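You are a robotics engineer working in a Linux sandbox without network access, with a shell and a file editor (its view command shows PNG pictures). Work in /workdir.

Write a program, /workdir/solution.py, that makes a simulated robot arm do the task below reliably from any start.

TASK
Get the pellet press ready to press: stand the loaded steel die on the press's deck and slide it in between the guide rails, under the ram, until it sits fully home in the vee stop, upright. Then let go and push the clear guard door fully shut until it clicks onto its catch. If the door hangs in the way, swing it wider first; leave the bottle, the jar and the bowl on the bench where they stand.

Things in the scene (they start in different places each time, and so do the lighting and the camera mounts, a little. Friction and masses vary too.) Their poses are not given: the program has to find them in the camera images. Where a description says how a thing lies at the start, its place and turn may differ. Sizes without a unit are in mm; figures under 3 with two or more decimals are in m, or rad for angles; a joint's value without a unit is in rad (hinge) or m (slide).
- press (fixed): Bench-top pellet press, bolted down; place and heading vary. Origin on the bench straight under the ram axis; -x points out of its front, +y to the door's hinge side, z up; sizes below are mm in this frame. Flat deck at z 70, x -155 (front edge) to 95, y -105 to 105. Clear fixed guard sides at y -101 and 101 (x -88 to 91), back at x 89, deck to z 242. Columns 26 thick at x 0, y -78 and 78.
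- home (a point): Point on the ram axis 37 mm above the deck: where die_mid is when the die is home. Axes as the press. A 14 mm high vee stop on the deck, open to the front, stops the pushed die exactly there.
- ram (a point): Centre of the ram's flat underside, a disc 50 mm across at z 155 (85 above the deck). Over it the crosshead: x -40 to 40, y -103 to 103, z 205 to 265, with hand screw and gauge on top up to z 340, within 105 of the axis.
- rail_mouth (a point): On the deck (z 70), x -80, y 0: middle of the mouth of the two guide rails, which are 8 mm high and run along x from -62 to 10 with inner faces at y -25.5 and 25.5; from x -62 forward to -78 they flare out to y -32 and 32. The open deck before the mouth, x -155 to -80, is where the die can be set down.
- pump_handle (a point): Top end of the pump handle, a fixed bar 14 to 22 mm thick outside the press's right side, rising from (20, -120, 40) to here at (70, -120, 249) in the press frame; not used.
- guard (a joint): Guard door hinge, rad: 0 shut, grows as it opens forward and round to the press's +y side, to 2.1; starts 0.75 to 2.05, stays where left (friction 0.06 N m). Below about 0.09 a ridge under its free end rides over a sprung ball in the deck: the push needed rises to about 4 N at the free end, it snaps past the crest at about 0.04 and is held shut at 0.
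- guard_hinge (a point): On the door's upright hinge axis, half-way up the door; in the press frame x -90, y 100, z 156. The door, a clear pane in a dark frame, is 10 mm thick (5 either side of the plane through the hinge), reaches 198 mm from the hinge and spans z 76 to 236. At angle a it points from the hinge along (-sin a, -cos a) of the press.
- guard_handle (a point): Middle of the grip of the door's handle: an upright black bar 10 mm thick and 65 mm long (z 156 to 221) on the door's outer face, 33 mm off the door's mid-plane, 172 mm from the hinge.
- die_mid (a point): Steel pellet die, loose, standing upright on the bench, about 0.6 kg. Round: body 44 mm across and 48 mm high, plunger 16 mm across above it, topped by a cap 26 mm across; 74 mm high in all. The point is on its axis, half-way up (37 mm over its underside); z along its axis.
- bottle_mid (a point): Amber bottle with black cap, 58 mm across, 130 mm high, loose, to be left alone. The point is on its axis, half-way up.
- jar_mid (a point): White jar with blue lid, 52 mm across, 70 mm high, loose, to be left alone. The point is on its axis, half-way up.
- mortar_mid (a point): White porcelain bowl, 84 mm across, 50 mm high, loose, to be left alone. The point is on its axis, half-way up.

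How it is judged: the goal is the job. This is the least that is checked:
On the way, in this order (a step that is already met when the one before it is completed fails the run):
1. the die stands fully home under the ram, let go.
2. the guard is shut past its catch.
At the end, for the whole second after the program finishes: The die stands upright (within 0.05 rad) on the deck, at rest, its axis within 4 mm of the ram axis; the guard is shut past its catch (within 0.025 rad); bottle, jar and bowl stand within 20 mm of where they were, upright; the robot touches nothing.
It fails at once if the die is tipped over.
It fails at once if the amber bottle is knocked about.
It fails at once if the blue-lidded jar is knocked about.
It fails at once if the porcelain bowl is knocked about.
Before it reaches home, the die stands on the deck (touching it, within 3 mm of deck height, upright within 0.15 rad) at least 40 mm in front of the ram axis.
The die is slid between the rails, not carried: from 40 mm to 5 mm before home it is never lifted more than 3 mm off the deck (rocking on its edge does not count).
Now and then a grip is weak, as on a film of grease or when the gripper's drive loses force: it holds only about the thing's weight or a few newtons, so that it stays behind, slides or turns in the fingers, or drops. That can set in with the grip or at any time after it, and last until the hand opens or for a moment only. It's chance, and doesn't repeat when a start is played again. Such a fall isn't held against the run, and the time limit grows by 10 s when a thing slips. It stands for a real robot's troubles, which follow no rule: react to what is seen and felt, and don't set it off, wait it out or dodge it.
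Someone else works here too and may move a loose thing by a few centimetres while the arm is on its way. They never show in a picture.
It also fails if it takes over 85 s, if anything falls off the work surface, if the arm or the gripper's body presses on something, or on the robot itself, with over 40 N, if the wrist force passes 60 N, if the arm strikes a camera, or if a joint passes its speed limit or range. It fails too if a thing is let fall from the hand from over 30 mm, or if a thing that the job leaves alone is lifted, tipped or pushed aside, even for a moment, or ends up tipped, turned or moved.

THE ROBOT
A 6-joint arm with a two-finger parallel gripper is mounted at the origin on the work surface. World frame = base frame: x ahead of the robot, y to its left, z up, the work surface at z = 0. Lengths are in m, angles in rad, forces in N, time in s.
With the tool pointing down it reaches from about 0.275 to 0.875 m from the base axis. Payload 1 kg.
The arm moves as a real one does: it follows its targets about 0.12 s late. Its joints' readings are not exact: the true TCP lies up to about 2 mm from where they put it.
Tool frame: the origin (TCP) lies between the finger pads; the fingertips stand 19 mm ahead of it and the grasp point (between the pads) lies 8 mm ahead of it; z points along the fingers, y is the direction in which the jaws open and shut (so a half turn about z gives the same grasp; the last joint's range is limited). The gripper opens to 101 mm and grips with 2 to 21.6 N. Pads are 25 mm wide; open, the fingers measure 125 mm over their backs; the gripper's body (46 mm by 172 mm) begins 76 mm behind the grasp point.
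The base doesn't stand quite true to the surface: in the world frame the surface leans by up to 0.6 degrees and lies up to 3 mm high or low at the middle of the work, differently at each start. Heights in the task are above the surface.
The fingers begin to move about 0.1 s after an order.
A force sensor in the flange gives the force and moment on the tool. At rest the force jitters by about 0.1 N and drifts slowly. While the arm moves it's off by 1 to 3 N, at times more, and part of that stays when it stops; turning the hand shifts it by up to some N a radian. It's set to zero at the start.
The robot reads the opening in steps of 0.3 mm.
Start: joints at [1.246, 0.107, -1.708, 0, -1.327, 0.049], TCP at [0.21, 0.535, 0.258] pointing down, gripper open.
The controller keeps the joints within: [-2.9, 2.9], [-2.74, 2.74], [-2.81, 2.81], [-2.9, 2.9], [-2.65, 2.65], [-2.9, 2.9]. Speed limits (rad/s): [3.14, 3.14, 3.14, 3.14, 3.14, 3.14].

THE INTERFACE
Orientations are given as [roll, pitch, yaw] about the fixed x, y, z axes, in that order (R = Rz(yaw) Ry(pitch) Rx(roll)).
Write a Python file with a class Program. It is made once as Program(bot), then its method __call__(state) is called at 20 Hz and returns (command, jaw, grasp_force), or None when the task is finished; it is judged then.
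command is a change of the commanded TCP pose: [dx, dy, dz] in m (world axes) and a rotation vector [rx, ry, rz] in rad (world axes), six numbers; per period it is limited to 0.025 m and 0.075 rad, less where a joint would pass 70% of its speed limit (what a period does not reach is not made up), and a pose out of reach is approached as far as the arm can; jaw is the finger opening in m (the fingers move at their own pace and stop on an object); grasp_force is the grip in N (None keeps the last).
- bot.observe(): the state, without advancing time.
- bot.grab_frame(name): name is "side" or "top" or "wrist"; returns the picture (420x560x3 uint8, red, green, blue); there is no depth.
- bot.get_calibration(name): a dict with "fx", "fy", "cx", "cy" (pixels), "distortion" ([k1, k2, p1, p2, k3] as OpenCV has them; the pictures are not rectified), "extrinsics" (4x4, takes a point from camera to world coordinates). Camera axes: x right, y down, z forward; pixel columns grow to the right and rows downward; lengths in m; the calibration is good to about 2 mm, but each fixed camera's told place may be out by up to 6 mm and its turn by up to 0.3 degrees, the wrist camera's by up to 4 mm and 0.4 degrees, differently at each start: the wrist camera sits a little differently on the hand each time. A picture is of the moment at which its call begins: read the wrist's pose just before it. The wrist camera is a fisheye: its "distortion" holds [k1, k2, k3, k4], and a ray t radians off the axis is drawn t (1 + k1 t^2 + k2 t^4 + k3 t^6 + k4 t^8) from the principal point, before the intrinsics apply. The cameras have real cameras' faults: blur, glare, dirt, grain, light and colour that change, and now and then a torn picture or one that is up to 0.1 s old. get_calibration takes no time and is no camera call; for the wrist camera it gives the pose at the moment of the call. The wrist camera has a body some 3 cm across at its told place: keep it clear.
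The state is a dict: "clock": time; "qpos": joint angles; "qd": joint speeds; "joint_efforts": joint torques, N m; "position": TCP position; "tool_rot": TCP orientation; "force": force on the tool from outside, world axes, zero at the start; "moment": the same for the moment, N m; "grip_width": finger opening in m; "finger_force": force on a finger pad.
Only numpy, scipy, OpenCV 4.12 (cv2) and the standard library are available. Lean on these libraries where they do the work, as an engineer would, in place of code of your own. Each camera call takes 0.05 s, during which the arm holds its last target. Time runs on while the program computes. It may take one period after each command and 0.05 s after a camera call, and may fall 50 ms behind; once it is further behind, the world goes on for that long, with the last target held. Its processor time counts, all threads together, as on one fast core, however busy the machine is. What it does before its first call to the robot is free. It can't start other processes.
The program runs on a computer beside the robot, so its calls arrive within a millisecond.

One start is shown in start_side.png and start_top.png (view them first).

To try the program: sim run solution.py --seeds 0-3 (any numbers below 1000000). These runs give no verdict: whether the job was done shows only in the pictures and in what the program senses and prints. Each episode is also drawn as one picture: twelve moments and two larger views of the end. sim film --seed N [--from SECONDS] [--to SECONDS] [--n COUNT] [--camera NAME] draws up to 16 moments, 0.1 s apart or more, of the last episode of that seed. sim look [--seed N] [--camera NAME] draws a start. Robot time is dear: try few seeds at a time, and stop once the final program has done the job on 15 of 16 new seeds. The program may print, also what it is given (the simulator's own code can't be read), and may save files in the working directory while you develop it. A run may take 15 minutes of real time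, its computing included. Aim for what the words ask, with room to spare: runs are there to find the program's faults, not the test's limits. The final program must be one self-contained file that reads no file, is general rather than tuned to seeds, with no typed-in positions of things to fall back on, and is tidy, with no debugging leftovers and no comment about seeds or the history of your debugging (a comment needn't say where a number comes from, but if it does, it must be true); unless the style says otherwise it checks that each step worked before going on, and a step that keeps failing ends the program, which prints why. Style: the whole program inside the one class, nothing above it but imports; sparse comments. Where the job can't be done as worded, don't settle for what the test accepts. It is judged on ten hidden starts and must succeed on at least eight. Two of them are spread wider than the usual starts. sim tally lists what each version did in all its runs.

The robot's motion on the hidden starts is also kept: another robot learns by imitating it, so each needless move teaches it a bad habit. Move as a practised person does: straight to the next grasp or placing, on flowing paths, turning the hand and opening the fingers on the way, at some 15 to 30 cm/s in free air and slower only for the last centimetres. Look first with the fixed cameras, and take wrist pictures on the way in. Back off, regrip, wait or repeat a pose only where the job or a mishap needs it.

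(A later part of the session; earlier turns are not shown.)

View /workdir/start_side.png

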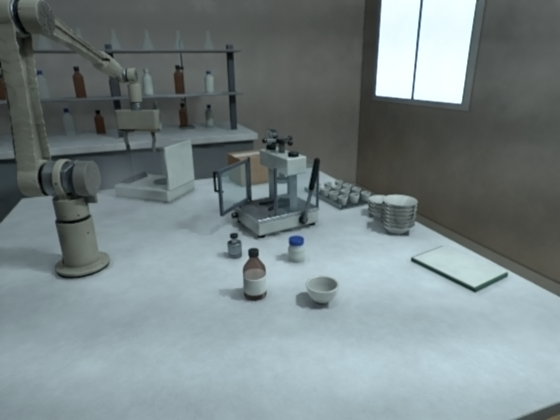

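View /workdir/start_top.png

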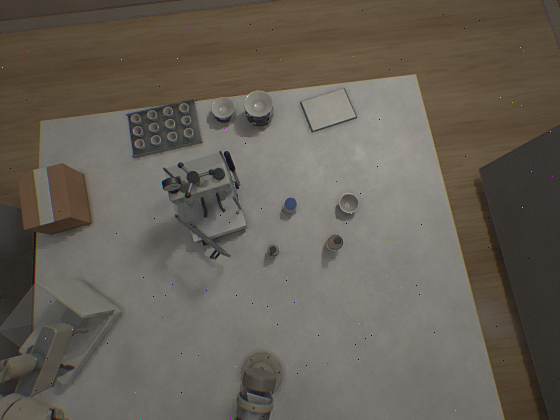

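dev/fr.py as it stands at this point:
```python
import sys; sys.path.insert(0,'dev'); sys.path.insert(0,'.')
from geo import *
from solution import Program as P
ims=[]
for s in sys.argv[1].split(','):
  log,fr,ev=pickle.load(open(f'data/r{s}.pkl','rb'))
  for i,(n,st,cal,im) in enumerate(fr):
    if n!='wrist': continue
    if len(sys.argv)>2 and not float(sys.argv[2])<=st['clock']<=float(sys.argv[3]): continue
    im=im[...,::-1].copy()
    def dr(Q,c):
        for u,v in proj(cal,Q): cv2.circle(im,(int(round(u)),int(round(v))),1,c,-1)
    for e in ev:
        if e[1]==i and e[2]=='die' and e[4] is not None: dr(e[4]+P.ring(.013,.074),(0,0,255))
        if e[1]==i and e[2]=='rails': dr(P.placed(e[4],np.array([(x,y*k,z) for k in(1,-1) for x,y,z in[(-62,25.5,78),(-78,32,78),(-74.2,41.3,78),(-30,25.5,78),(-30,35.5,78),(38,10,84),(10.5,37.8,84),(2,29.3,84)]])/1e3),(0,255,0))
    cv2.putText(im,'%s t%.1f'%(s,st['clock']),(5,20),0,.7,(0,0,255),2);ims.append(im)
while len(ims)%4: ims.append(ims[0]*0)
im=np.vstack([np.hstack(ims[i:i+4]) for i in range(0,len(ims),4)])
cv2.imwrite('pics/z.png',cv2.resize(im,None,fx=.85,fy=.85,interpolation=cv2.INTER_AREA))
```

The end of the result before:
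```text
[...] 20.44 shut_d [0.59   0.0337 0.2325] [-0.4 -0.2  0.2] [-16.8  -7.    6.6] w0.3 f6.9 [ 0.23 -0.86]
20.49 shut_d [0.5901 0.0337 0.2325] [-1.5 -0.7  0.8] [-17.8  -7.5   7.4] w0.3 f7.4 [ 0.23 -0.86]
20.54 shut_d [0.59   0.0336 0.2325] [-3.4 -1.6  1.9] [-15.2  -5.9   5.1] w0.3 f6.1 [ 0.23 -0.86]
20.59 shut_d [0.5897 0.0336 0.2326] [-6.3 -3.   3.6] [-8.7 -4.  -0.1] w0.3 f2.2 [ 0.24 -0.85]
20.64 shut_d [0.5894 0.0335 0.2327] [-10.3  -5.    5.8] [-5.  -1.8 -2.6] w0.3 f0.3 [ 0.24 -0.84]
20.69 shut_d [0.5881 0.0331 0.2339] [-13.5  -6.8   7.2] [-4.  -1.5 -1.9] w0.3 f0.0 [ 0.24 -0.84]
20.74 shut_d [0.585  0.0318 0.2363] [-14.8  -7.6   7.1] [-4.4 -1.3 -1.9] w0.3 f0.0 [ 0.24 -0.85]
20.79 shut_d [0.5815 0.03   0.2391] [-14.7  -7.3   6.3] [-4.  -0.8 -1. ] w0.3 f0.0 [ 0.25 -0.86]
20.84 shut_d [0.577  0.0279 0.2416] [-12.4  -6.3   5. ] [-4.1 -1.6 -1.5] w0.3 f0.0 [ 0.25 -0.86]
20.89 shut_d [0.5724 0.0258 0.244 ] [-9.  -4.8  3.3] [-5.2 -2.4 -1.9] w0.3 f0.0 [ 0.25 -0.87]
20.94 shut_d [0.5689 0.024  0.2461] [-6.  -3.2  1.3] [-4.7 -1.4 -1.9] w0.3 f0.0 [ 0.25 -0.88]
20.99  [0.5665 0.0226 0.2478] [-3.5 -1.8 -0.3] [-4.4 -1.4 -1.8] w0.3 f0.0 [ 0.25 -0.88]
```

View /workdir/pics/film_30_1.png

```bash
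cd /workdir; python3 dev/fr.py 1 9 30
```

View /workdir/pics/z.png

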